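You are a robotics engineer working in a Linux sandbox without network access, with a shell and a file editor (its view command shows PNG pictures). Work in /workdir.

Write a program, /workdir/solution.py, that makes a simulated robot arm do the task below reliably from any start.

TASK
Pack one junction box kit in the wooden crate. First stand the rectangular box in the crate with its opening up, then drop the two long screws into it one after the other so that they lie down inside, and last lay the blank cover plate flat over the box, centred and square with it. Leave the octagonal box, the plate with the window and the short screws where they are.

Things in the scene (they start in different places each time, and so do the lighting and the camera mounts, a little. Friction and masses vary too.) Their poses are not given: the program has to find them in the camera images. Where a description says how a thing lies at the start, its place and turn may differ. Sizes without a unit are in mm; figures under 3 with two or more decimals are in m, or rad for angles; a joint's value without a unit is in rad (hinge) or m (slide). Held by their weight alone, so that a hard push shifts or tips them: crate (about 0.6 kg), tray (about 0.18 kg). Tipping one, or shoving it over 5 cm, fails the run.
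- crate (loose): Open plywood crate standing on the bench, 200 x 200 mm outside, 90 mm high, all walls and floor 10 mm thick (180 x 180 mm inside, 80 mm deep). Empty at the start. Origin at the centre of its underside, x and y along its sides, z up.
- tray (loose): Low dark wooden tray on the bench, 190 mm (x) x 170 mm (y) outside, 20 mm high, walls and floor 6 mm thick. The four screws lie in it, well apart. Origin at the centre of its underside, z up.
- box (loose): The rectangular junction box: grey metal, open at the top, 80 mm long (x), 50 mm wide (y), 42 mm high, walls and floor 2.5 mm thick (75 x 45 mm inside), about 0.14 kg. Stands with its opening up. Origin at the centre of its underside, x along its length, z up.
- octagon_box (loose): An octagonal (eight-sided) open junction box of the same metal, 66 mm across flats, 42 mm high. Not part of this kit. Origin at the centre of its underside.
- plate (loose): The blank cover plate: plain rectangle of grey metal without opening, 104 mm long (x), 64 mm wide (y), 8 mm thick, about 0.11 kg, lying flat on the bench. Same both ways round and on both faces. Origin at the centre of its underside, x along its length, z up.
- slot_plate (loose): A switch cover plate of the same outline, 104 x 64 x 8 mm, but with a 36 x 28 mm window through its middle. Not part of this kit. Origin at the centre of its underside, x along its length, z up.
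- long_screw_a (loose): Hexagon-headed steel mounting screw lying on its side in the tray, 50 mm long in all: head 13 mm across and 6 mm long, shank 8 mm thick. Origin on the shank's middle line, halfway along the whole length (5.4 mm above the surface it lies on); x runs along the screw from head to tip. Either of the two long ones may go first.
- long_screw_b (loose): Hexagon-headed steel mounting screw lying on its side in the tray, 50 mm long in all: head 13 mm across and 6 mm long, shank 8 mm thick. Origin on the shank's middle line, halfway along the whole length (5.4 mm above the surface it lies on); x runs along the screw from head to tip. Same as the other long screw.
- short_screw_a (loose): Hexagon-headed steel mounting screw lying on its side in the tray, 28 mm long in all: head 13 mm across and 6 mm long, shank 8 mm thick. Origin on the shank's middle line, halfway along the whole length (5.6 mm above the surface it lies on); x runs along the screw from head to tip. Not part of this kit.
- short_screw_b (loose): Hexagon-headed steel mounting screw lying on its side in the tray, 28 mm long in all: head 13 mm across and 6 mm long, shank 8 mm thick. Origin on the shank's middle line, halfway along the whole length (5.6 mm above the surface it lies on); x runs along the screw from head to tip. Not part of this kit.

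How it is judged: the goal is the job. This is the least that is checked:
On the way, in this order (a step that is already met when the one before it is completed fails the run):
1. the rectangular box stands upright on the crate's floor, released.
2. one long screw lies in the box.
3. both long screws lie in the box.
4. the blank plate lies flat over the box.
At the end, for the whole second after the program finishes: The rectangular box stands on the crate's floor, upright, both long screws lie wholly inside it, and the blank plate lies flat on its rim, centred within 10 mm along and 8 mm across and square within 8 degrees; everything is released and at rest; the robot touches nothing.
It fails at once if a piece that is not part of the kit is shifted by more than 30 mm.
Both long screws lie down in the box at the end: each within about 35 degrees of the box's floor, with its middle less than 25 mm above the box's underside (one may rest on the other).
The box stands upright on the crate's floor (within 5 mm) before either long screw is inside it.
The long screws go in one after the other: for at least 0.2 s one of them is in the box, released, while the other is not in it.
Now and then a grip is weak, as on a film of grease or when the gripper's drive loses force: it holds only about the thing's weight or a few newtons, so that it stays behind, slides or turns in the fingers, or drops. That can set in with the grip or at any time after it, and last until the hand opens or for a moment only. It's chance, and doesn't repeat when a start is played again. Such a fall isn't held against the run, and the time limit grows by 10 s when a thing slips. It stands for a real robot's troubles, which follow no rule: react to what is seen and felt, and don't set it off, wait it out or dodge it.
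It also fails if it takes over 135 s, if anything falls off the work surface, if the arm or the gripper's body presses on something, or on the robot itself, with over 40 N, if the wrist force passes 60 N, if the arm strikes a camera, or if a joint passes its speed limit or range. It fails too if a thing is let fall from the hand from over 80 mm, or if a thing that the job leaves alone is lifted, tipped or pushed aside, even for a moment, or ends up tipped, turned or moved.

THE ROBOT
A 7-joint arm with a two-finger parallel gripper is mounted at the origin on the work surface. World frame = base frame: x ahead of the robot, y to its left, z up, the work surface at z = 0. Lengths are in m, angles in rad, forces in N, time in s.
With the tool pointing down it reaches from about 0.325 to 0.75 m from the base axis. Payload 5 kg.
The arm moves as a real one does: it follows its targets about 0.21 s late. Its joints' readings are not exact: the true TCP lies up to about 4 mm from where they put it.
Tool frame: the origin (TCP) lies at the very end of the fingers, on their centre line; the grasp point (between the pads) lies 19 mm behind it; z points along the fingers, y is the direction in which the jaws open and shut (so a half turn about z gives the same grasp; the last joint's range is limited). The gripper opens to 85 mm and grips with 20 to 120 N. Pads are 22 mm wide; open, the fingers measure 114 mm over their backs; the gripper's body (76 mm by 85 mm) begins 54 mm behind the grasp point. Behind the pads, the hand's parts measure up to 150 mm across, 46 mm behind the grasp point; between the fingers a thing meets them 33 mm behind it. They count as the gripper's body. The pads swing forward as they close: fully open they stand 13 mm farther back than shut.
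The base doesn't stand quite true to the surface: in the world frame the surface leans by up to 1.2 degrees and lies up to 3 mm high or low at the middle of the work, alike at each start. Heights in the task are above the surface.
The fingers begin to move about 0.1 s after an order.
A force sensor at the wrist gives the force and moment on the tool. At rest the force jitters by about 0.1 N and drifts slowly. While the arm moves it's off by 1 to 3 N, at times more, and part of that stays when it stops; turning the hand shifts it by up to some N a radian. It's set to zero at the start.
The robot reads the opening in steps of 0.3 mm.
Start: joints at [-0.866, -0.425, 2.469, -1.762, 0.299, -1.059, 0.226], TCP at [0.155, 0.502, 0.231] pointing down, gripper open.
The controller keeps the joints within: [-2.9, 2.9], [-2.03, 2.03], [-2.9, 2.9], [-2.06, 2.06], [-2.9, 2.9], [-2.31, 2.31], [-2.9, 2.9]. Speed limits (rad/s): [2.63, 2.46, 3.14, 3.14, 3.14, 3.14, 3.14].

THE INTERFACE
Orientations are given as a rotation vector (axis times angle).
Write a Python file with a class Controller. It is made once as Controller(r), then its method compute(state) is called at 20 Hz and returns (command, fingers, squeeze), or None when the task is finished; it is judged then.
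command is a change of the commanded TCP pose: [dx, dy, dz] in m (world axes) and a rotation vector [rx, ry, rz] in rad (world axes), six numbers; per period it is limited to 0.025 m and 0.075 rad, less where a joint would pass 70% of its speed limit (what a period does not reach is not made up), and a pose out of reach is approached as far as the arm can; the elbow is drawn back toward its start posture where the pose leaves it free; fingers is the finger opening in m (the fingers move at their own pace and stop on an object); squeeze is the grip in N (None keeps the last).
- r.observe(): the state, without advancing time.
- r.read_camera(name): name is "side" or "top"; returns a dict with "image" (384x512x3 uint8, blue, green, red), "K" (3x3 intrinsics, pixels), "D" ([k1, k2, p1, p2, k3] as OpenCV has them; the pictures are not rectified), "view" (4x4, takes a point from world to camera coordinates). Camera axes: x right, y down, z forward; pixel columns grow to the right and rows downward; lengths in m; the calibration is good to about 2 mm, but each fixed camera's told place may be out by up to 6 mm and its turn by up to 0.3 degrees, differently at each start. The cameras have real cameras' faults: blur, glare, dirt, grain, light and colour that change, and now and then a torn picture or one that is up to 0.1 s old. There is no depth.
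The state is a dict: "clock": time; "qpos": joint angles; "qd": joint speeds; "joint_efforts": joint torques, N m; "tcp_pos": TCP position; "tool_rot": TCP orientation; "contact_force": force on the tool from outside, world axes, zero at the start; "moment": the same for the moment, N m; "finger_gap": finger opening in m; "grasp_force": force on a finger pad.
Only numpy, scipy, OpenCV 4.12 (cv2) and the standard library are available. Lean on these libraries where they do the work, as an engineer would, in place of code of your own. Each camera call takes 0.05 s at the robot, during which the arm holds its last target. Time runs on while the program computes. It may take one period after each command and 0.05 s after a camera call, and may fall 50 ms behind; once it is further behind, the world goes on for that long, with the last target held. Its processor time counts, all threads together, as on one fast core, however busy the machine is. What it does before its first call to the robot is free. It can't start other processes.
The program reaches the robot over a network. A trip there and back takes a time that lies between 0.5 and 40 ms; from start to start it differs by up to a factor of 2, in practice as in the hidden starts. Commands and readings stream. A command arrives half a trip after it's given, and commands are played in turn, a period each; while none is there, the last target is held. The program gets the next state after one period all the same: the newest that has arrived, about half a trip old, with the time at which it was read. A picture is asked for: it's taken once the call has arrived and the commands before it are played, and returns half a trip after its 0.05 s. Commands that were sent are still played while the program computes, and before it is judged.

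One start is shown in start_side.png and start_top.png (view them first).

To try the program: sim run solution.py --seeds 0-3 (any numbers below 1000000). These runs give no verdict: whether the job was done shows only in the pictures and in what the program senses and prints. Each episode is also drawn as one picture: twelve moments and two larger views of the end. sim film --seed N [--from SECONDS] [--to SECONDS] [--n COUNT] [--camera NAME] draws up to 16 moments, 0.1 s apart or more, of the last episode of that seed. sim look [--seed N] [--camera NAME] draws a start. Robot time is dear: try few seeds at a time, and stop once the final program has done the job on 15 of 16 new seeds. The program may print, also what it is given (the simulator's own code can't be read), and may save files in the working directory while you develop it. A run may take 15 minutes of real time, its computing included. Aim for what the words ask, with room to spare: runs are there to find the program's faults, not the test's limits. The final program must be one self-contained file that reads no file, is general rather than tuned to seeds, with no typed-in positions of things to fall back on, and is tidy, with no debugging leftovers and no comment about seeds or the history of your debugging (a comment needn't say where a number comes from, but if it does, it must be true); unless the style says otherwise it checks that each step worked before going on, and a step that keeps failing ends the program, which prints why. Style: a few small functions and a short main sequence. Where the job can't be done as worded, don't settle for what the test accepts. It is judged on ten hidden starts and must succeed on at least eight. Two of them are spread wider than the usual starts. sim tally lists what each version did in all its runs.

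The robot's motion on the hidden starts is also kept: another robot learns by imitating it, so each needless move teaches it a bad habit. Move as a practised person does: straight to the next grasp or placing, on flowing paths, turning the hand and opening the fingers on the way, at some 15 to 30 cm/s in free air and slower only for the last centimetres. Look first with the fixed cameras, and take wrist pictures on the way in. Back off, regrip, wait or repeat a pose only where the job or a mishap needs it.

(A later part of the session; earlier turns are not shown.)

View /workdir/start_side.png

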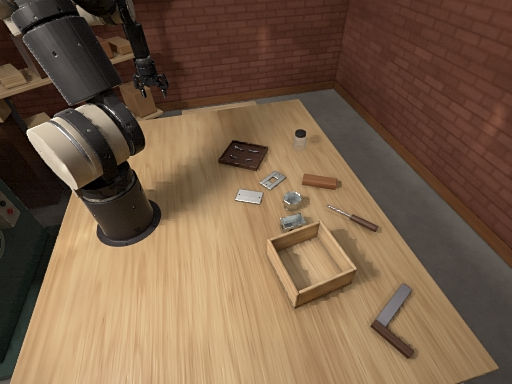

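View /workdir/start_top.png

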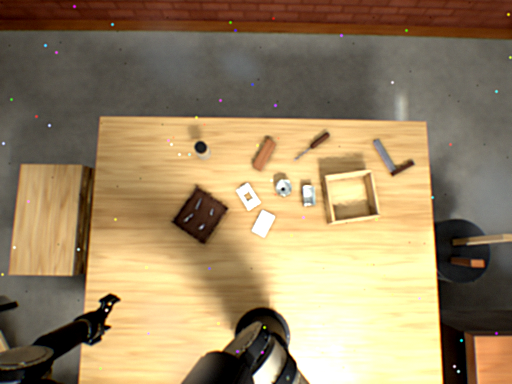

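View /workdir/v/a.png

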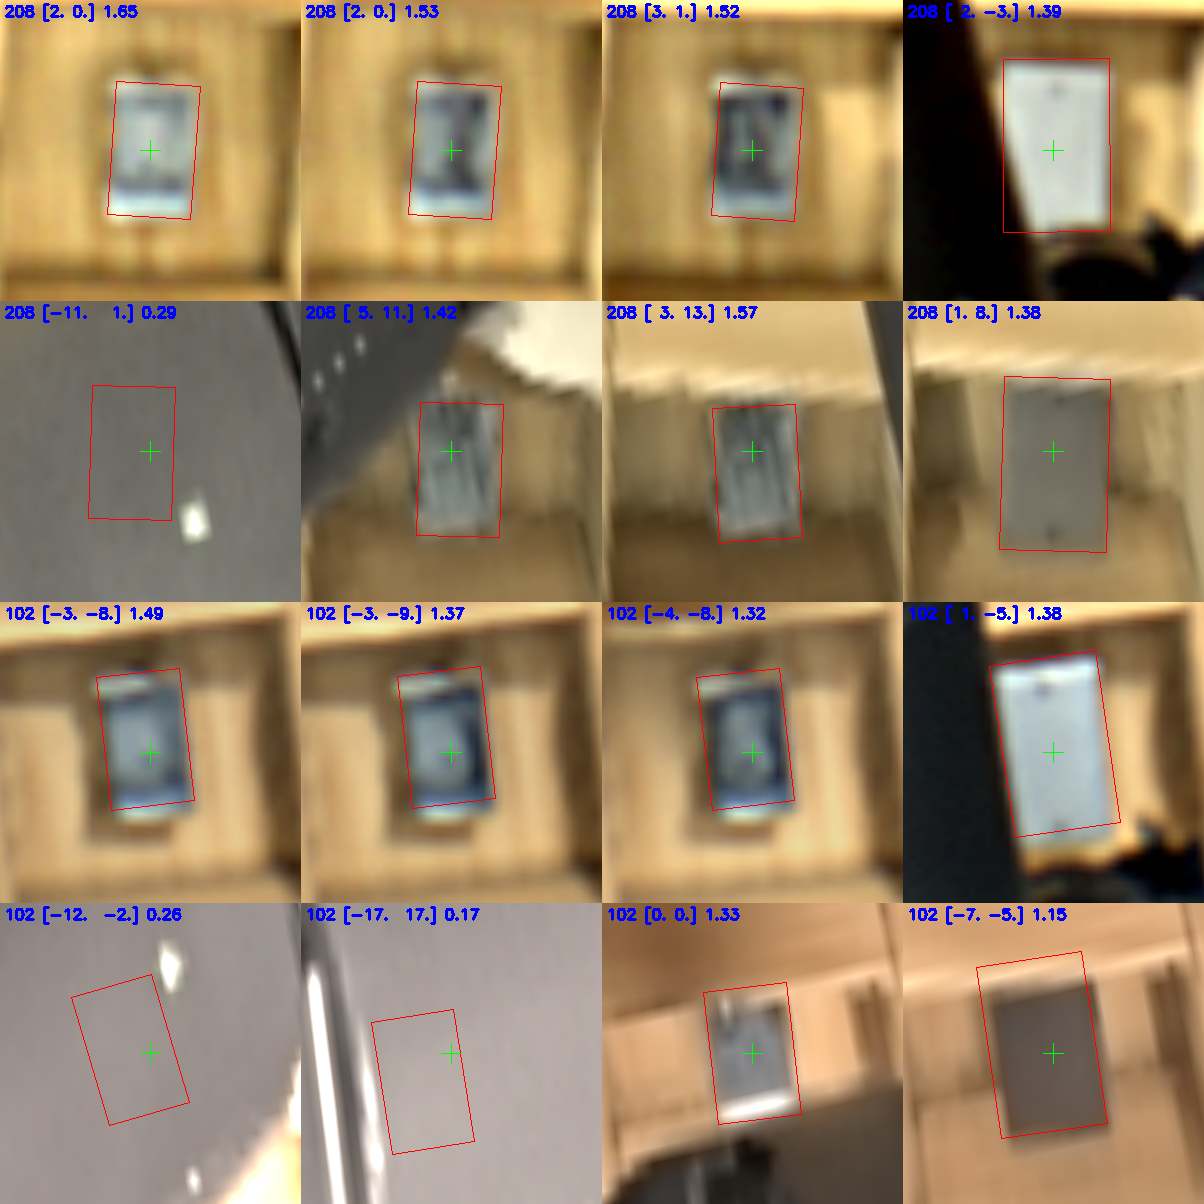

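```bash
cd /workdir && cat solution.py | sed -n '1,110p;400,680p'; wc -l solution.py
```

```text
"""Pack a junction box kit: box into the crate, two long screws into the box, blank plate on top.

Things are found by matching their outlines against plan views made from both fixed cameras.
Lengths are in m and angles in rad. A hand pose is (x, y, z, yaw), fingers pointing down.
"""
import itertools
from collections import deque, namedtuple

import cv2
import numpy as np
from scipy.ndimage import convolve1d
from scipy.spatial.transform import Rotation

PERIOD = 0.05
BENCH = np.array([-0.004, -0.0180, 0.0003])     # the bench's plane, found by touch: slopes in x and y, offset
ARM_ERROR = np.array([0.0035, 0.0])             # where the hand is, on average, from where its readings put it
WORK_CENTRE, WORK_HALF = np.array([0.53, 0.0]), np.array([0.26, 0.57])
CRATE_FLOOR, TRAY_FLOOR, BOX_HEIGHT = 0.010, 0.006, 0.042
BOX_RIM = CRATE_FLOOR + BOX_HEIGHT
TRAVEL_HEIGHT = 0.145
FAST, VERTICAL, SLOW, TURN_RATE = 0.28, 0.20, 0.04, 1.1
# In its start posture the arm leans backward, and the first joint's limit keeps it from the right side of
# the bench. Turning the hand while it swings in along this arc brings the shoulder over to lean forward.
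ENTRY_ARC = np.array([[0.18, 0.42, 0.33, 0.35], [0.32, 0.15, 0.33, 0.25]])
SQUEEZE = 20.0
TRIES = 5


class Failure(Exception):
    """The job cannot go on."""


class Mishap(Exception):
    """A step did not work and may be tried again."""


# ---------------------------------------------------------------- geometry

def bench(xy):
    return BENCH[0] * xy[0] + BENCH[1] * xy[1] + BENCH[2]


def turn(yaw):
    return np.array([[np.cos(yaw), -np.sin(yaw)], [np.sin(yaw), np.cos(yaw)]])


def wrap(angle, period=2 * np.pi):
    return (angle + period / 2) % period - period / 2


def rectangle(length, width):
    return np.array([[1, 1], [-1, 1], [-1, -1], [1, -1]]) * [length / 2, width / 2]


def screw_outline(length):
    side = np.array([[0, 0.006], [0.006, 0.006], [0.006, 0.004], [length, 0.004]]) - [length / 2, 0]
    return np.vstack([side, side[::-1] * [1, -1]])


# Outlines lie at `height` above the thing's underside and repeat after a turn of `period`.
# Cues weigh three kinds of edge: greyer inside, lighter inside, and any change of brightness.
# An edge fainter than `faint`, in log colour per metre, counts for little.
Shape = namedtuple("Shape", "outlines height period cues faint", defaults=[4.0])
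Pose = namedtuple("Pose", "xy yaw level score")     # level: height of the underside above the bench
OCTAGON = np.array([turn((k + 0.5) * np.pi / 4)[:, 0] for k in range(8)]) * 0.033 / np.cos(np.pi / 8)
SHEET_METAL, STEEL_IN_TRAY, STEEL_ON_WOOD = (1.0, 0.0, 0.35), (0.6, 0.6, 0.0), (0.8, -0.3, 0.3)
SHAPES = {
    "crate": Shape([rectangle(0.2, 0.2), rectangle(0.18, 0.18)], 0.09, np.pi / 2, (0.5, 0.5, 0.5)),
    "tray": Shape([rectangle(0.19, 0.17)], 0.02, np.pi, (0.0, -1.0, 0.0)),
    "box": Shape([rectangle(0.08, 0.05)], BOX_HEIGHT, np.pi, SHEET_METAL),
    "octagon": Shape([OCTAGON], BOX_HEIGHT, np.pi / 4, SHEET_METAL),
    "plate": Shape([rectangle(0.104, 0.064)], 0.008, np.pi, SHEET_METAL),
    "slot plate": Shape([rectangle(0.104, 0.064), rectangle(0.036, 0.028)], 0.008, np.pi, SHEET_METAL),
    "first screw": Shape([screw_outline(0.05)], 0.009, 2 * np.pi, STEEL_IN_TRAY),
    "short screw": Shape([screw_outline(0.028)], 0.009, 2 * np.pi, STEEL_IN_TRAY),
}
SHAPES["second screw"], SHAPES["other short screw"] = SHAPES["first screw"], SHAPES["short screw"]


def radius(shape):
    return np.linalg.norm(shape.outlines[0], axis=1).max()


def local(pose, xy):
    """World points in the frame of a pose."""
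    return (xy - pose.xy) @ turn(pose.yaw)


def slid(pose, distance):
    """A pose moved along its own x axis."""
    return pose._replace(xy=pose.xy + turn(pose.yaw)[:, 0] * distance)


def within(pose, half):
    """A test for points inside a rectangle about a pose."""
    return lambda xy: (np.abs(local(pose, xy)) < half).all(axis=-1)


# ---------------------------------------------------------------- vision

class View(namedtuple("View", "image K D view shift")):
    """A picture with its calibration; `shift` takes a place from the arm's reckoning to the camera's."""

    @classmethod
    def merge(cls, frames, shift):
        """The median of three frames, which drops a torn or old one."""
        a, b, c = (frame["image"] for frame in frames)
        image = np.maximum(np.minimum(a, b), np.minimum(np.maximum(a, b), c)).astype(np.float32)
        return cls(image, *(np.asarray(frames[0][key], float) for key in ("K", "D", "view")), shift)

            if np.hypot(*(self.state["tcp_pos"][:2] - xy)) < 0.005:
                return
            yield from self.step(self.goal)
        raise Failure("the arm does not reach its place")

    def recoil(self, contact):
        """Take the load off a contact at once and come to rest just above it."""
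        for above in (0.005, 0.005, 0.003, 0.003, 0.003, 0.003):
            yield from self.step(np.array([*self.goal[:2], contact + above, self.goal[3]]))

    def close_on(self, width):
        """Close the fingers on a thing of this width; returns whether the grip is firm."""
        self.fingers = 0.0
        for _ in range(16):
            before = self.state["finger_gap"]
            yield from self.step(self.goal)
            gap, force = self.state["finger_gap"], self.state["grasp_force"]
            if gap < width - 0.003 or force > SQUEEZE / 3 and abs(gap - before) < 0.0005:
                break
        if not -0.003 <= gap - width < 0.007:
            raise Mishap("the fingers did not close on it")
        self.held_gap = width - 0.004
        return force > SQUEEZE / 3

    def release(self):
        self.held_gap, self.fingers = None, min(self.state["finger_gap"] + 0.016, 0.085)
        for _ in range(40):
            yield from self.step(self.goal)
            if self.state["finger_gap"] > self.fingers - 0.008 and self.state["grasp_force"] < 1.0:
                return
        raise Failure("the fingers do not open")


# ---------------------------------------------------------------- the job

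# A way to hold a thing. yaw: of the hand against the thing; width: between the pads; tips: their height over
# its underside; opening: of the fingers on the way down; slide: of the hand from its centre, along the pads.
Grip = namedtuple("Grip", "yaw width tips opening slide")


def grips(yaw, width, tips, openings, slides=(0.0,)):
    return [Grip(yaw, width, tips, *choice) for choice in itertools.product(openings, slides)]


SCREW_GRIPS = (grips(0, 0.008, 0.0028, (0.036, 0.03, 0.024, 0.02))          # across the shank
               + grips(np.pi / 2, 0.05, 0.0028, (0.076, 0.07, 0.064)))      # end to end
GRIPS = {"box": grips(0, 0.05, 0.022, (0.08, 0.072, 0.064), np.arange(-4, 5) * 0.005),
         "plate": grips(0, 0.064, 0.0025, (0.085, 0.08, 0.076), np.arange(-7, 8) * 0.005),
         "first screw": SCREW_GRIPS, "second screw": SCREW_GRIPS}
SCREW_LANES = {"first screw": -0.007, "second screw": 0.007}        # side by side in the box
CAMERAS = {"top": 0.003, "side": 0.0015}        # with the error of each in placing a thing that it sees square on

# A thing seen in the crate. along, across: from where it was expected; clear: how free the view is of the arm,
# from 0 to 1; doubt: the likely error of `along`
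Sighting = namedtuple("Sighting", "along across score clear doubt")


class Cell:
    """The cameras and what is known of the things."""

    def __init__(self, robot):
        self.robot = robot
        self.shifts = [ARM_ERROR, ARM_ERROR]
        self.first_views, self.first_things = survey(self.look())
        self.shifts = [view.shift for view in self.first_views]
        self.things = dict(self.first_things)
        self.found_in = dict.fromkeys(self.things, self.first_views)
        self.box_placed = None
        self.box_sightings = [[] for _ in CAMERAS]
        self.offsets = {}           # per level: how far from where they are seen things were felt to lie

    def look(self):
        frames = [[self.robot.read_camera(name) for name in CAMERAS] for _ in range(3)]
        return [View.merge(shots, shift) for shots, shift in zip(zip(*frames), self.shifts)]

    def obstacles(self, name):
        """Points (x, y, top) on everything but the named thing."""
        points = []
        for other in self.things.keys() - {name}:
            pose = self.things[other]
            for outline in [rectangle(0.178, 0.158)] * (other == "tray") + SHAPES[other].outlines:
                edge = np.linspace(outline, np.roll(outline, 1, axis=0), 20).reshape(-1, 2)
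                top = pose.level + SHAPES[other].height
                points.append(np.insert(edge @ turn(pose.yaw).T + pose.xy, 2, top, axis=1))
        if self.things[name].level == 0:
            clutter = find_clutter(self.found_in[name], self.things[name], SHAPES[name])
            points.append(np.insert(clutter, 2, 0.01, axis=1))
        return np.vstack(points)

    def target(self, name):
        """A thing's place. The box is turned much as the plate lies, so that the cameras' error is alike for both."""
        box, crate, plate = (self.things[other] for other in ("box", "crate", "plate"))
        if name == "box":
            return crate._replace(yaw=plate.yaw + wrap(crate.yaw - plate.yaw, np.pi / 2), level=CRATE_FLOOR)
        if name == "plate":
            return box._replace(level=BOX_RIM)
        return box._replace(xy=box.xy + turn(box.yaw)[:, 1] * SCREW_LANES[name])

    def is_packed(self, name):
        pose, box = self.things[name], self.things["box"]
        if name == "box":
            return pose.level == CRATE_FLOOR and within(self.things["crate"], 0.03)(pose.xy)
        if name == "plate":
            square = abs(wrap(pose.yaw - box.yaw, np.pi)) < 0.11
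            return pose.level == BOX_RIM and square and within(box, [0.007, 0.008])(pose.xy)
        return within(box, [0.02, 0.015])(pose.xy)

    def sightings(self, name, expected):
        """Look into the crate with each camera. The crate's rim fades from a view as the arm gets in the way."""
        crate, result = self.things["crate"], []
        for view, first, error in zip(self.look(), self.first_views, CAMERAS.values()):
            rims = [match([v], SHAPES["crate"], crate.xy, 0.006, 0.0, [crate.yaw], 0.003).max() for v in (view, first)]
            seen = centre_on([view], SHAPES[name], expected, 0.02)
            result.append(Sighting(*local(expected, seen.xy), seen.score, min(rims[0] / max(rims[1], 0.1), 1.0),
                                   np.hypot(error, 0.004 * view.slant(expected))))
        return result

    def check_box(self):
        """See that the box stands in the crate, and where along its length, which the grip leaves open."""
        self.box_placed = self.box_placed or self.things["box"]
        sightings = self.sightings("box", self.box_placed)
        for series, seen in zip(self.box_sightings, sightings):
            if seen.score > (1.2 if seen.clear > 0.5 else 1.45) and abs(seen.across) < 0.012:
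                series.append(seen)
        if not any(self.box_sightings) and all(seen.clear > 0.85 and seen.score < 0.7 for seen in sightings):
            raise Failure("the box is not seen standing in the crate")
        guesses = [(np.mean([seen.along for seen in series]), series[0].doubt)
                   for series in self.box_sightings if series]
        along, doubt = np.transpose([(0.0, 0.005), *guesses])       # the first is the place where it was put
        self.things["box"] = slid(self.box_placed, np.average(along, weights=doubt ** -2))

    def sees_plate(self):
        """Whether the plate is seen where it was laid. A sharp sighting also tells where along its length."""
        laid = self.things["plate"]
        seen = max(self.sightings("plate", laid), key=lambda seen: seen.score * seen.clear / seen.doubt)
        if seen.score < 0.95 or abs(seen.across) > 0.014:
            return False
        if seen.score > 1.4 and seen.clear > 0.7 and seen.doubt < 0.004:
            self.things["plate"] = slid(laid, seen.along)
            return True
        return abs(seen.along) < 0.006 + 1.5 * seen.doubt

    def surfaces(self, name):
        """The levels on which a thing may have come to lie, each with a test for its extent."""
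        crate, tray, box = (within(self.things[other], half) for other, half in
                            (("crate", 0.095), ("tray", [0.092, 0.082]), ("box", [0.04, 0.025])))
        levels = [(0.0, lambda xy: ~crate(xy) & ~tray(xy)), (TRAY_FLOOR, tray),
                  (CRATE_FLOOR, crate if name == "box" else lambda xy: crate(xy) & ~box(xy))]
        return levels + [(BOX_RIM, box)] * (name == "plate")

    def find_again(self, name, near):
        """A lost thing's pose, or None. Look-alikes that were there from the start are passed over."""
        views, first, found = self.look(), self.first_things[name], []
        for level, extent in self.surfaces(name):
            shape = SHAPES[name]._replace(faint=15.0)
            if name in SCREW_LANES and level != TRAY_FLOOR:
                shape = shape._replace(cues=STEEL_ON_WOOD)
            for spot in search(views, shape, near, 0.2, level, 5, extent):
                if spot.score > 0.25:
                    pose = refine_apart(views, shape, spot)
                    stayed = np.hypot(*(pose.xy - first.xy)) < 0.02
                    if stayed or refine_apart(self.first_views, shape, pose).score < 0.7 * pose.score:
                        found.append(pose)
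        self.found_in[name] = views
        best = max(found, key=lambda pose: pose.score, default=None)
        if best is None or best.score < 0.38 * first.score:
            return None
        return self.settle_screw(best) if name in SCREW_LANES else best

    def settle_screw(self, screw):
        """Raise a screw's level if it has come to rest on a plate, wholly or with one end."""
        line = screw.xy + np.outer([-0.02, 0, 0.02], turn(screw.yaw)[:, 0])
        on_plate = any(within(self.things[name], [0.052, 0.032])(line).any() for name in ("plate", "slot plate"))
        return screw._replace(level=SHAPES["plate"].height) if on_plate else screw


def hand_pose(pose, grip):
    """Where the hand is, in plan, when it holds a thing at a pose."""
    return slid(pose._replace(yaw=pose.yaw + grip.yaw), grip.slide)


def clearance(points, pose, grip):
    """Least distance from the open hand to the obstacles that rise above its fingertips."""
    rise, pad = points[:, 2] - pose.level - grip.tips, grip.opening / 2
    half_x = np.interp(rise, [0, 0.035, 0.06, 0.073], [0.011, 0.014, 0.02, 0.04])
    half_y = np.interp(rise, [0, 0.008, 0.03, 0.055], [pad + 0.008, pad + 0.0145, pad + 0.0145, 0.063 + pad / 3.5])
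    gaps = np.abs(local(hand_pose(pose, grip), points[:, :2])) - np.column_stack([half_x, half_y])
    return gaps.max(axis=1)[rise > -0.002].min(initial=1.0)


def plan_grip(cell, name):
    """The grip with the most room on both sides of the fingers; where there is plenty, the plainest one."""
    pose, points = cell.things[name], cell.obstacles(name)

    def merit(grip):
        inside = (grip.opening - grip.width) / 2
        room = min(clearance(points, pose, grip), inside, 0.01)
        return room + 0.1 * (inside - abs(grip.slide)) - 0.001 * grip.yaw

    grip = max(GRIPS[name], key=merit)
    if clearance(points, pose, grip) < -0.008:
        raise Failure(f"there is no room to grip the {name}")
    return grip


def lower_around(hand, cell, place, grip):
    """Bring the open fingers down around a thing, stepping sideways if one of them lands on it."""
    offset, yaw = cell.offsets.pop(place.level, np.zeros(2)), hand.yaw_for(place.xy, place.yaw)
    height = place.level + grip.tips - swing(grip.width)
    for _ in range(3):
        touch = yield from hand.travel(place.xy + offset, height, yaw, grip.opening)
        if touch.short < 0.004:
            cell.offsets[place.level] = offset
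            return
        print("A finger came down on something.")
        offset = offset + 0.006 * touch.side
    raise Mishap("the fingers do not get down around it")


def pick(hand, cell, name):
    """Grip a thing; returns the grip."""
    grip = plan_grip(cell, name)
    place = hand_pose(cell.things[name], grip)
    yield from lower_around(hand, cell, place, grip)
    if name != "box" and place.level != BOX_RIM:        # look into the crate while the fingers close
        hand.fingers = 0.0
        yield from hand.step(hand.goal)
        cell.check_box()
    for _ in range(TRIES):
        if (yield from hand.close_on(grip.width)):
            return grip._replace(slide=grip.slide * np.cos(hand.goal[3] - place.yaw))
        print(f"The {name}: the grip is weak, gripping again.")
        yield from hand.release()
    raise Failure(f"the grip on the {name} stays weak")


def put(hand, cell, name, grip):
    """Set a thing down. Screws are let go above the rim: the fingers are too thick to open in the box."""
    target = cell.target(name)
    yaw = hand.yaw_for(target.xy, target.yaw + grip.yaw)
    target = target._replace(yaw=yaw - grip.yaw)
    height = BOX_RIM + 0.003 if name in SCREW_LANES else target.level + 0.0015
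    touch = yield from hand.travel(hand_pose(target, grip).xy, height + grip.tips - swing(grip.width), yaw)
    if touch.short > 0.035:
        raise Failure(f"something is in the way of the {name}")
    yield from hand.release()
    cell.things[name] = target


def inspect_plate(hand, cell):
    yield from hand.follow([(hand.above(TRAVEL_HEIGHT + 0.04), VERTICAL)])
    if not cell.sees_plate():
        yield from hand.stand_aside()
        if not cell.sees_plate():
            raise Mishap("it is not seen on the box")


def recover(hand, cell, name):
    """Let go, clear the view and find the thing again."""
    near = hand.state["tcp_pos"][:2]
    if hand.fingers == 0:
        yield from hand.release()
    for _ in range(2):
        yield from hand.stand_aside()
        pose = cell.find_again(name, near)
        if name in SCREW_LANES and within(cell.things["box"], 0.05)(near) and (pose is None or pose.score < 0.8):
            print(f"The {name} was lost over the box and is seen nowhere else: it fell in.")
            pose = cell.target(name)
        if pose is not None:
            cell.things[name] = pose
            return
    raise Failure(f"the {name} is lost, or does not lie flat")


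def pack(hand, cell, name):
    for _ in range(TRIES):
        try:
            grip = yield from pick(hand, cell, name)
            yield from put(hand, cell, name, grip)
            if name == "plate":
                yield from inspect_plate(hand, cell)
709 solution.py
```

```bash
cd /workdir && python - <<'E'
s=open('solution.py').read()
a='print(f"The {name} was lost over the box and is seen nowhere else: it fell in.")'
assert a in s
open('solution.py','w').write(s.replace(a,'print(f"The {name} was lost over the box and is seen nowhere else; taking it to have fallen in.")'))
v=open('val.py').read()
v=v.replace("        h=60 if","""        def fit(ims,n,lv,c):
            return max((centre_on([w],SHAPES[n],refine([w],SHAPES[n],search([w],SHAPES[n],c,.035,lv)[0],.01),.012) for w in (view(m,cam) for m in ims)),key=lambda p:p.score)
        b=fit(mid,'box',.01,cr.xy); p=fit([last],'plate',.052,b.xy)
        print(s,cam,'box %.2f plate %.2f'%(b.score,p.score),'along %.0f across %.0f'%tuple(local(b,p.xy)*1000),'%.0f deg'%np.degrees(wrap(p.yaw-b.yaw,np.pi)),end=' | ' if cam=='top' else '\\n')
        h=60 if""")
open('val.py','w').write(v)
E
awk 'length>120{print FILENAME": "FNR": "length}' solution.py; md5sum solution.py
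sim run solution.py --seeds 300-305 | tee -a val.log | grep -v drawn; python val.py 300 301 302 303 304 305; sim tally | grep stands
```

View /workdir/v/a.png

```text
22e2784ea20d27ebbb7dd980518c3fa5  solution.py
seed 300: ran (41.53 s, 1.36 s of it while the program computed)
  peaks (forces smoothed over 0.04 s; joint_speed as a share of its limit): {'wrist_N': 21.95, 'joint_speed': 0.48}
  printed:
    The kit is packed.
seed 301: ran (39.87 s, 1.44 s of it while the program computed)
  peaks (forces smoothed over 0.04 s; joint_speed as a share of its limit): {'wrist_N': 22.17, 'joint_speed': 0.47}
  printed:
    The kit is packed.
seed 302: ran (40.72 s, 1.45 s of it while the program computed)
  peaks (forces smoothed over 0.04 s; joint_speed as a share of its limit): {'wrist_N': 11.94, 'joint_speed': 0.54}
  printed:
    The kit is packed.
seed 303: ran (41.82 s, 1.35 s of it while the program computed)
  peaks (forces smoothed over 0.04 s; joint_speed as a share of its limit): {'wrist_N': 22.26, 'joint_speed': 0.6}
  printed:
    The kit is packed.
seed 304: ran (42.63 s, 1.2 s of it while the program computed)
  peaks (forces smoothed over 0.04 s; joint_speed as a share of its limit): {'wrist_N': 18.25, 'joint_speed': 0.52}
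  printed:
    The kit is packed.
seed 305: ran (41.88 s, 1.23 s of it while the program computed)
  peaks (forces smoothed over 0.04 s; joint_speed as a share of its limit): {'wrist_N': 28.84, 'joint_speed': 0.41}
  printed:
    The kit is packed.
6 run
300 top box 1.47 plate 1.33 along -2 across 2 0 deg | 300 side box 1.51 plate 1.88 along -0 across 2 -0 deg
301 top box 0.61 plate 0.93 along 28 across -31 -88 deg | 301 side box 1.52 plate 1.78 along 0 across -3 2 deg
302 top box 0.53 plate 0.89 along 28 across -25 -13 deg | 302 side box 1.37 plate 1.74 along 5 across 2 3 deg
303 top box 1.39 plate 1.60 along -3 across 0 4 deg | 303 side box 1.76 plate 2.22 along -2 across 1 3 deg
304 top box 1.44 plate 1.46 along 0 across 0 9 deg | 304 side box 1.24 plate 1.53 along 2 across -4 -1 deg
305 top box 1.03 plate 0.68 along 24 across 26 81 deg | 305 side box 1.39 plate 1.64 along 2 across 2 -1 deg
version 26, solution.py as it stands: 6 runs, on seeds 300-305; peak wrist force 29 N, highest fall 32 mm, largest shift of a thing to be left alone 0 mm
```

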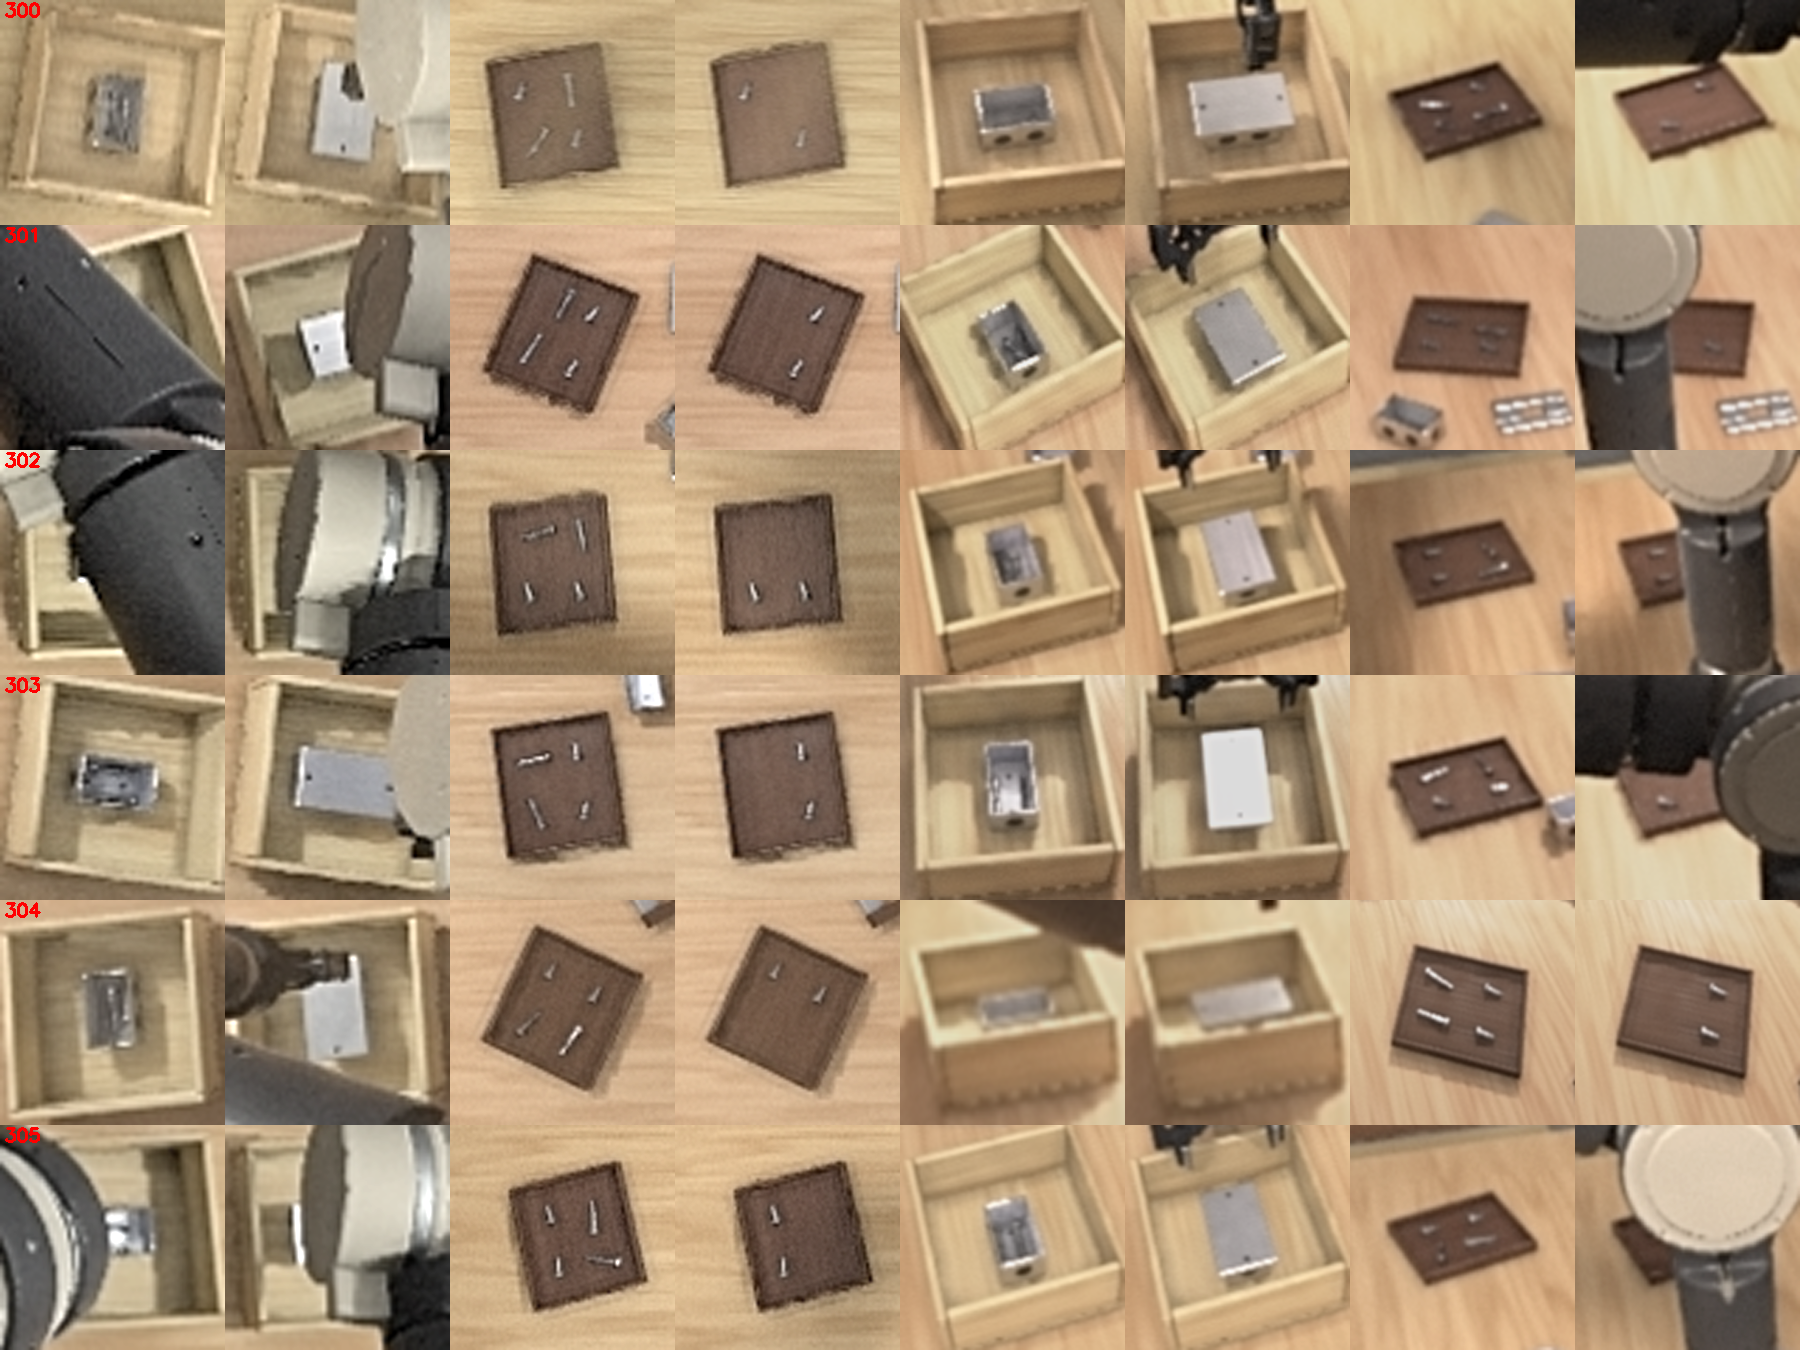

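```bash
cd /workdir && sim run solution.py --seeds 306-310 | tee -a val.log | grep -v drawn; python val.py 306 307 308 309 310; sim tally | grep stands
```

View /workdir/v/a.png

```text
seed 306: ran (40.79 s, 1.26 s of it while the program computed)
  peaks (forces smoothed over 0.04 s; joint_speed as a share of its limit): {'wrist_N': 20.95, 'joint_speed': 0.51}
  printed:
    The kit is packed.
seed 307: ran (41.91 s, 1.12 s of it while the program computed)
  peaks (forces smoothed over 0.04 s; joint_speed as a share of its limit): {'wrist_N': 21.41, 'joint_speed': 0.4}
  printed:
    The kit is packed.
seed 308: ran (42.07 s, 1.16 s of it while the program computed)
  peaks (forces smoothed over 0.04 s; joint_speed as a share of its limit): {'wrist_N': 23.24, 'joint_speed': 0.38}
  printed:
    The kit is packed.
seed 309: ran (40.81 s, 1.18 s of it while the program computed)
  peaks (forces smoothed over 0.04 s; joint_speed as a share of its limit): {'wrist_N': 25.23, 'joint_speed': 0.47}
  printed:
    The kit is packed.
seed 310: ran (42.27 s, 1.27 s of it while the program computed)
  peaks (forces smoothed over 0.04 s; joint_speed as a share of its limit): {'wrist_N': 26.48, 'joint_speed': 0.41}
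  printed:
    The kit is packed.
5 run
306 top box 0.76 plate 0.75 along 34 across 6 -27 deg | 306 side box 1.87 plate 2.22 along -4 across -1 3 deg
307 top box 1.39 plate 0.62 along -1 across -38 -7 deg | 307 side box 1.07 plate 1.08 along -21 across -2 12 deg
308 top box 1.56 plate 1.50 along 3 across 3 2 deg | 308 side box 1.57 plate 1.92 along -3 across -0 1 deg
309 top box 1.79 plate 1.75 along 0 across 1 1 deg | 309 side box 1.33 plate 1.35 along 6 across -10 9 deg
310 top box 1.21 plate 1.11 along -5 across -3 -2 deg | 310 side box 1.12 plate 1.15 along 1 across 4 9 deg
version 26, solution.py as it stands: 11 runs, on seeds 300-310; peak wrist force 29 N, highest fall 32 mm, largest shift of a thing to be left alone 0 mm
```

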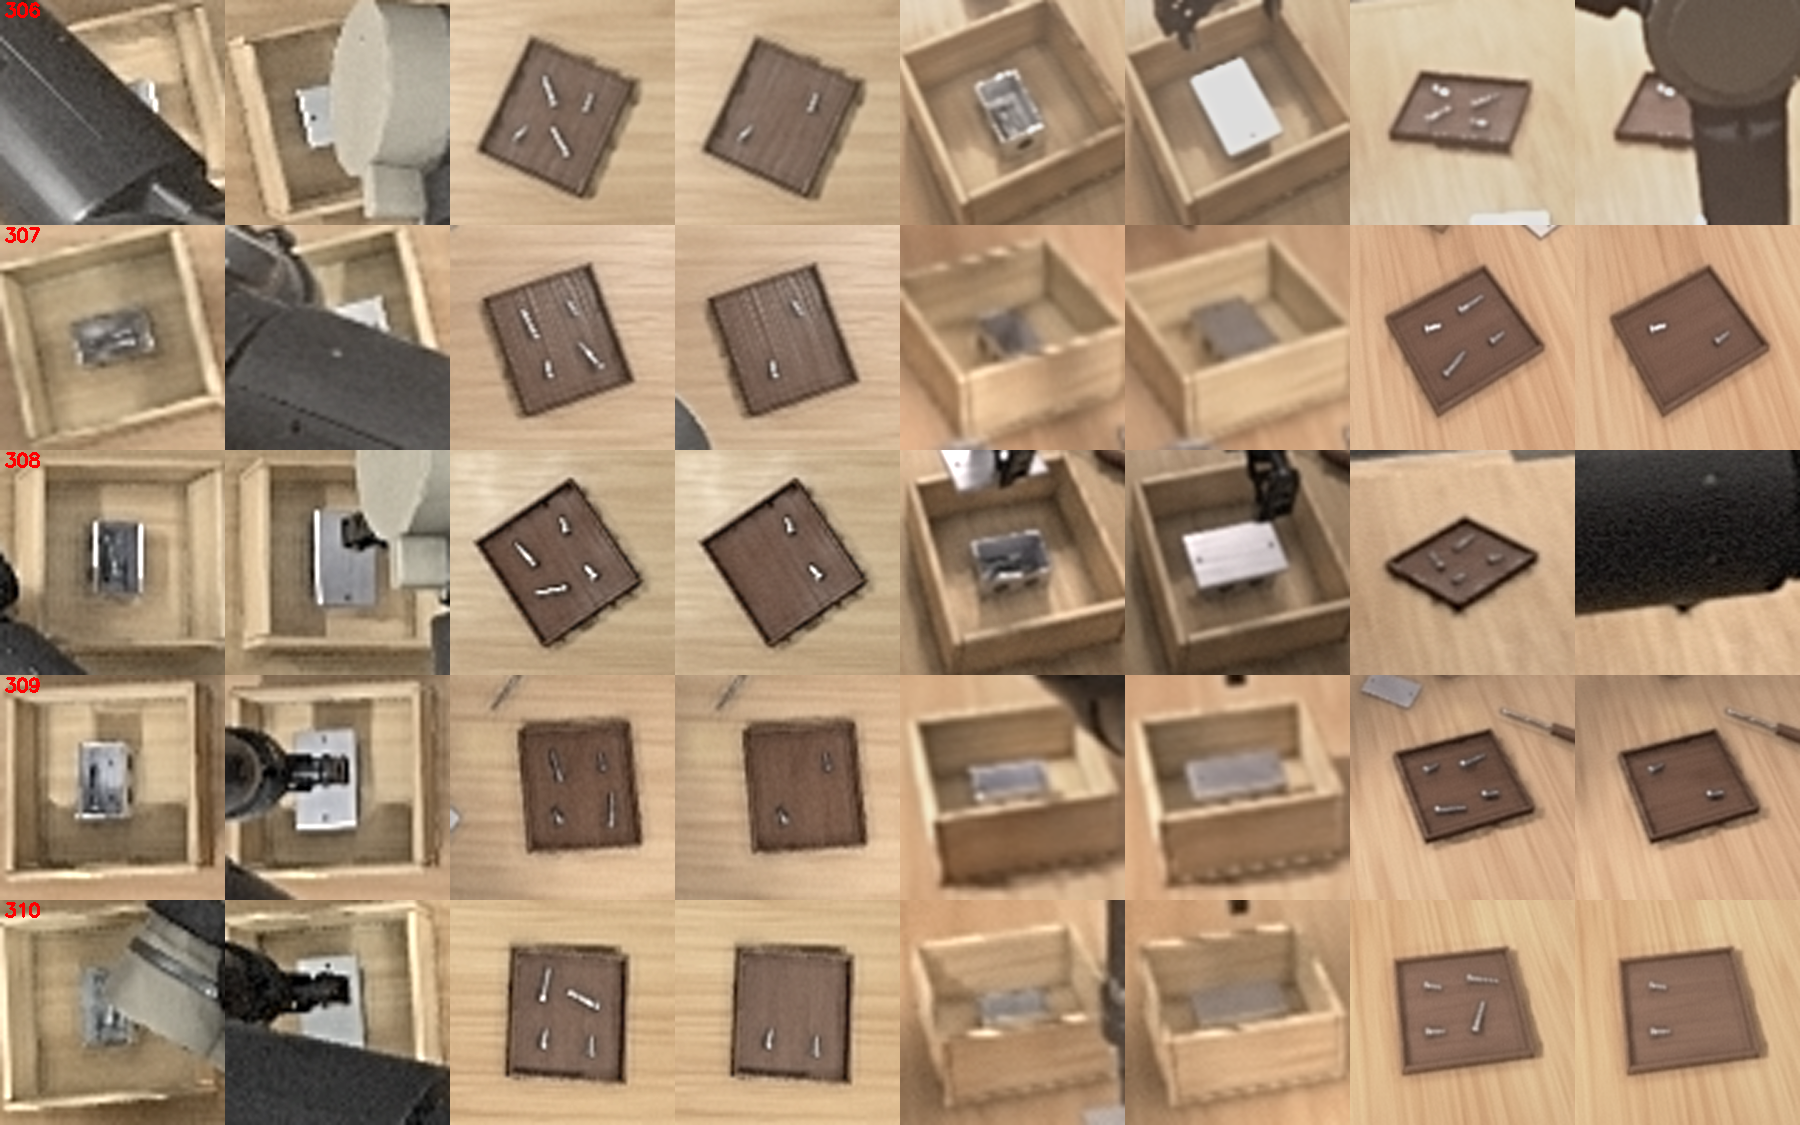

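```bash
cd /workdir && sim run solution.py --seeds 311-315 | tee -a val.log | grep -v drawn; python val.py 311 312 313 314 315; sim tally | tail -16; md5sum solution.py
```

View /workdir/v/a.png

```text
seed 311: ran (41.78 s, 1.23 s of it while the program computed)
  peaks (forces smoothed over 0.04 s; joint_speed as a share of its limit): {'wrist_N': 21.65, 'joint_speed': 0.46}
  printed:
    The kit is packed.
seed 312: ran (45.23 s, 1.18 s of it while the program computed)
  peaks (forces smoothed over 0.04 s; joint_speed as a share of its limit): {'wrist_N': 25.61, 'joint_speed': 0.44}
  printed:
    The kit is packed.
seed 313: ran (41.5 s, 1.26 s of it while the program computed)
  peaks (forces smoothed over 0.04 s; joint_speed as a share of its limit): {'wrist_N': 19.71, 'joint_speed': 0.43}
  printed:
    The kit is packed.
seed 314: ran (43.91 s, 1.18 s of it while the program computed)
  peaks (forces smoothed over 0.04 s; joint_speed as a share of its limit): {'wrist_N': 20.38, 'joint_speed': 0.54}
  printed:
    The kit is packed.
seed 315: ran (39.98 s, 1.23 s of it while the program computed)
  peaks (forces smoothed over 0.04 s; joint_speed as a share of its limit): {'wrist_N': 25.08, 'joint_speed': 0.38}
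  printed:
    The kit is packed.
5 run
311 top box 1.48 plate 0.78 along -16 across 23 -88 deg | 311 side box 1.18 plate 1.16 along -5 across -2 12 deg
312 top box 1.54 plate 0.79 along 5 across 1 2 deg | 312 side box 1.14 plate 1.13 along -0 across 22 2 deg
313 top box 1.36 plate 0.88 along 14 across 17 85 deg | 313 side box 1.20 plate 1.05 along -2 across 16 2 deg
314 top box 1.48 plate 1.44 along 1 across -1 6 deg | 314 side box 1.67 plate 2.25 along 1 across 1 2 deg
315 top box 1.47 plate 0.88 along -2 across 7 8 deg | 315 side box 1.12 plate 1.00 along 30 across 27 -70 deg
versions 1-14: 48 runs
version 15, dev.py: 1 runs, on seeds 6; peak wrist force 22 N, highest fall 97 mm, largest shift of a thing to be left alone 0 mm
version 16, dev.py: 1 runs, on seeds 7; peak wrist force 24 N, highest fall 65 mm, largest shift of a thing to be left alone 0 mm
version 17, solution.py: 4 runs, on seeds 100-103; peak wrist force 26 N, highest fall 30 mm, largest shift of a thing to be left alone 0 mm
version 18, dev.py: 2 runs, on seeds 102-103; peak wrist force 37 N, highest fall 32 mm, largest shift of a thing to be left alone 0 mm
version 19, dev.py: 2 runs, on seeds 102-103; peak wrist force 25 N, highest fall 32 mm, largest shift of a thing to be left alone 0 mm
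version 20, solution.py: 10 runs, on seeds 200-209; peak wrist force 30 N, highest fall 32 mm, largest shift of a thing to be left alone 0 mm
version 21, dev.py: 1 runs, on seeds 5; peak wrist force 14 N, highest fall 0 mm, largest shift of a thing to be left alone 0 mm
version 22, dev.py: 1 runs, on seeds 5; peak wrist force 26 N, highest fall 26 mm, largest shift of a thing to be left alone 0 mm
version 23, dev.py: 1 runs, on seeds 5; peak wrist force 49 N, highest fall 0 mm, largest shift of a thing to be left alone 2 mm
version 24, dev.py: 1 runs, on seeds 208; peak wrist force 29 N, highest fall 26 mm, largest shift of a thing to be left alone 0 mm
version 25, dev.py: 2 runs, on seeds 102,208; peak wrist force 28 N, highest fall 32 mm, largest shift of a thing to be left alone 0 mm
version 26, solution.py as it stands: 16 runs, on seeds 300-315; peak wrist force 29 N, highest fall 32 mm, largest shift of a thing to be left alone 0 mm
22e2784ea20d27ebbb7dd980518c3fa5  solution.py
```

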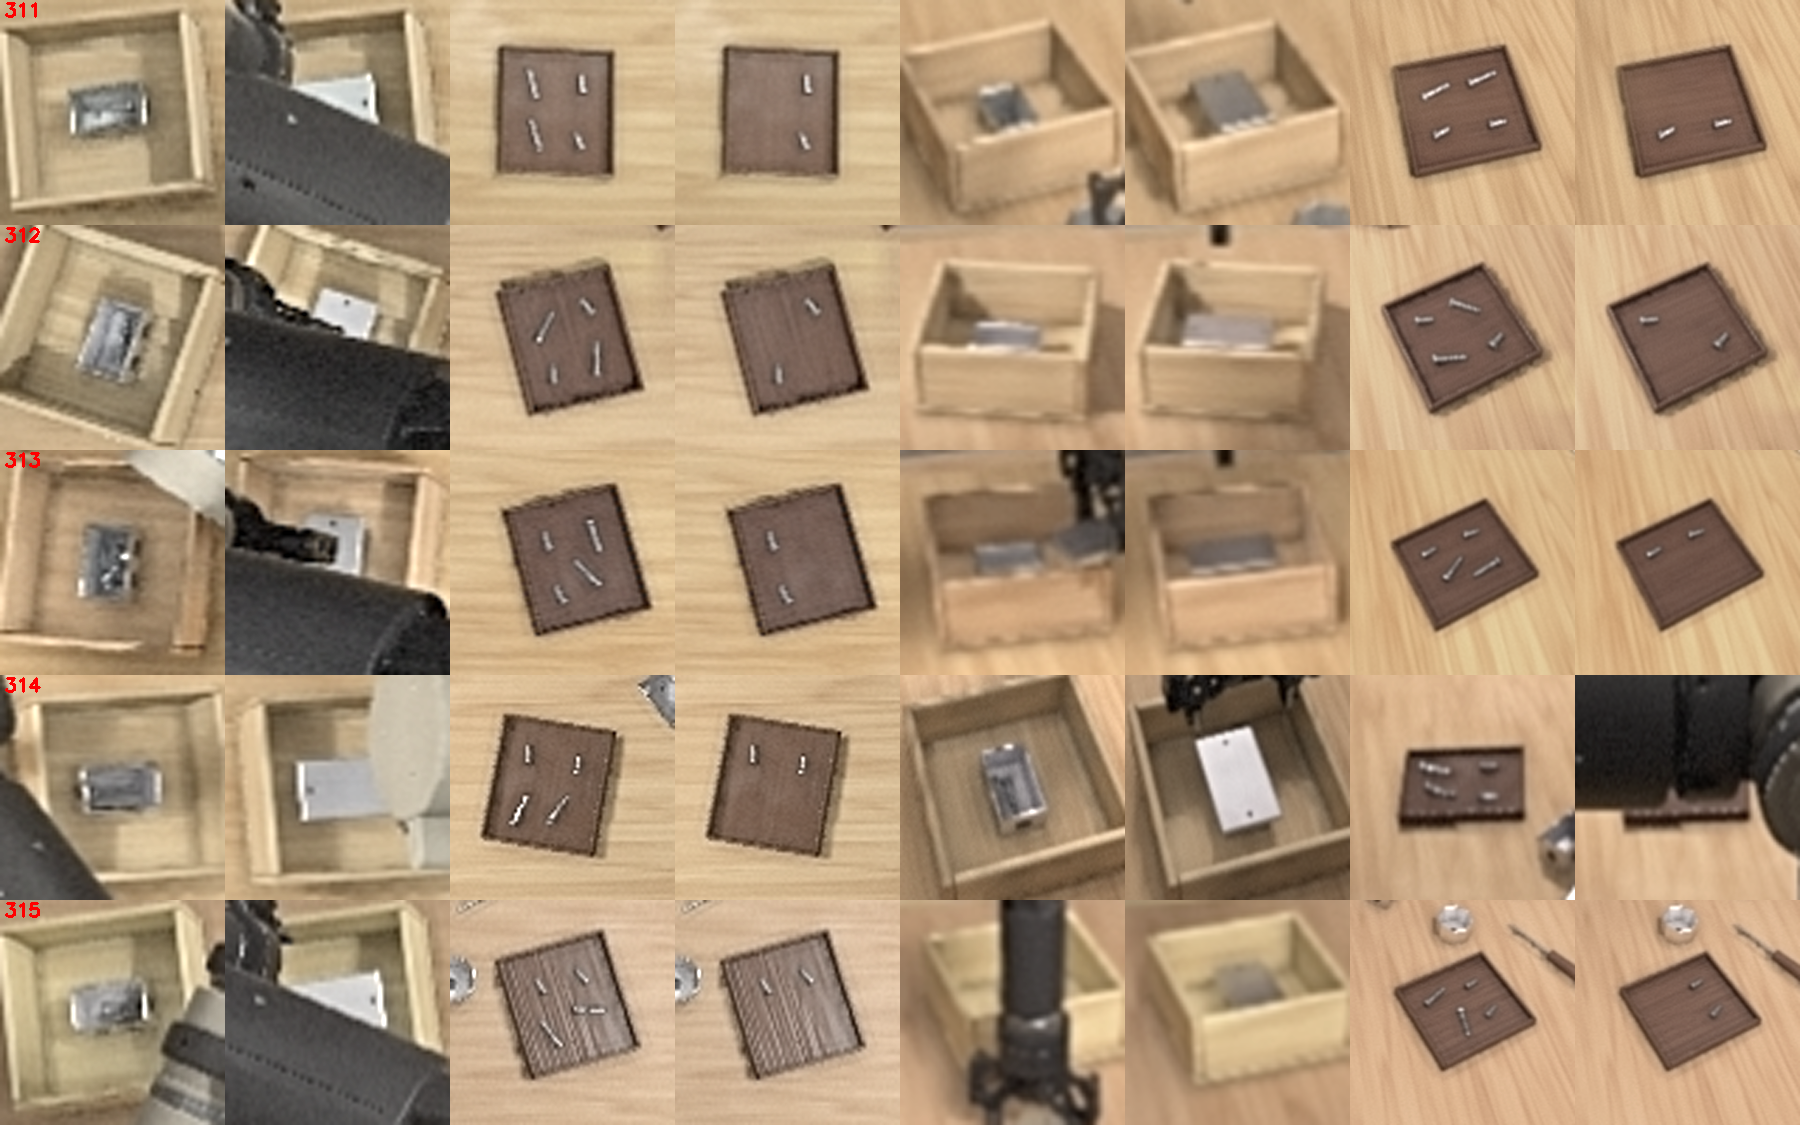

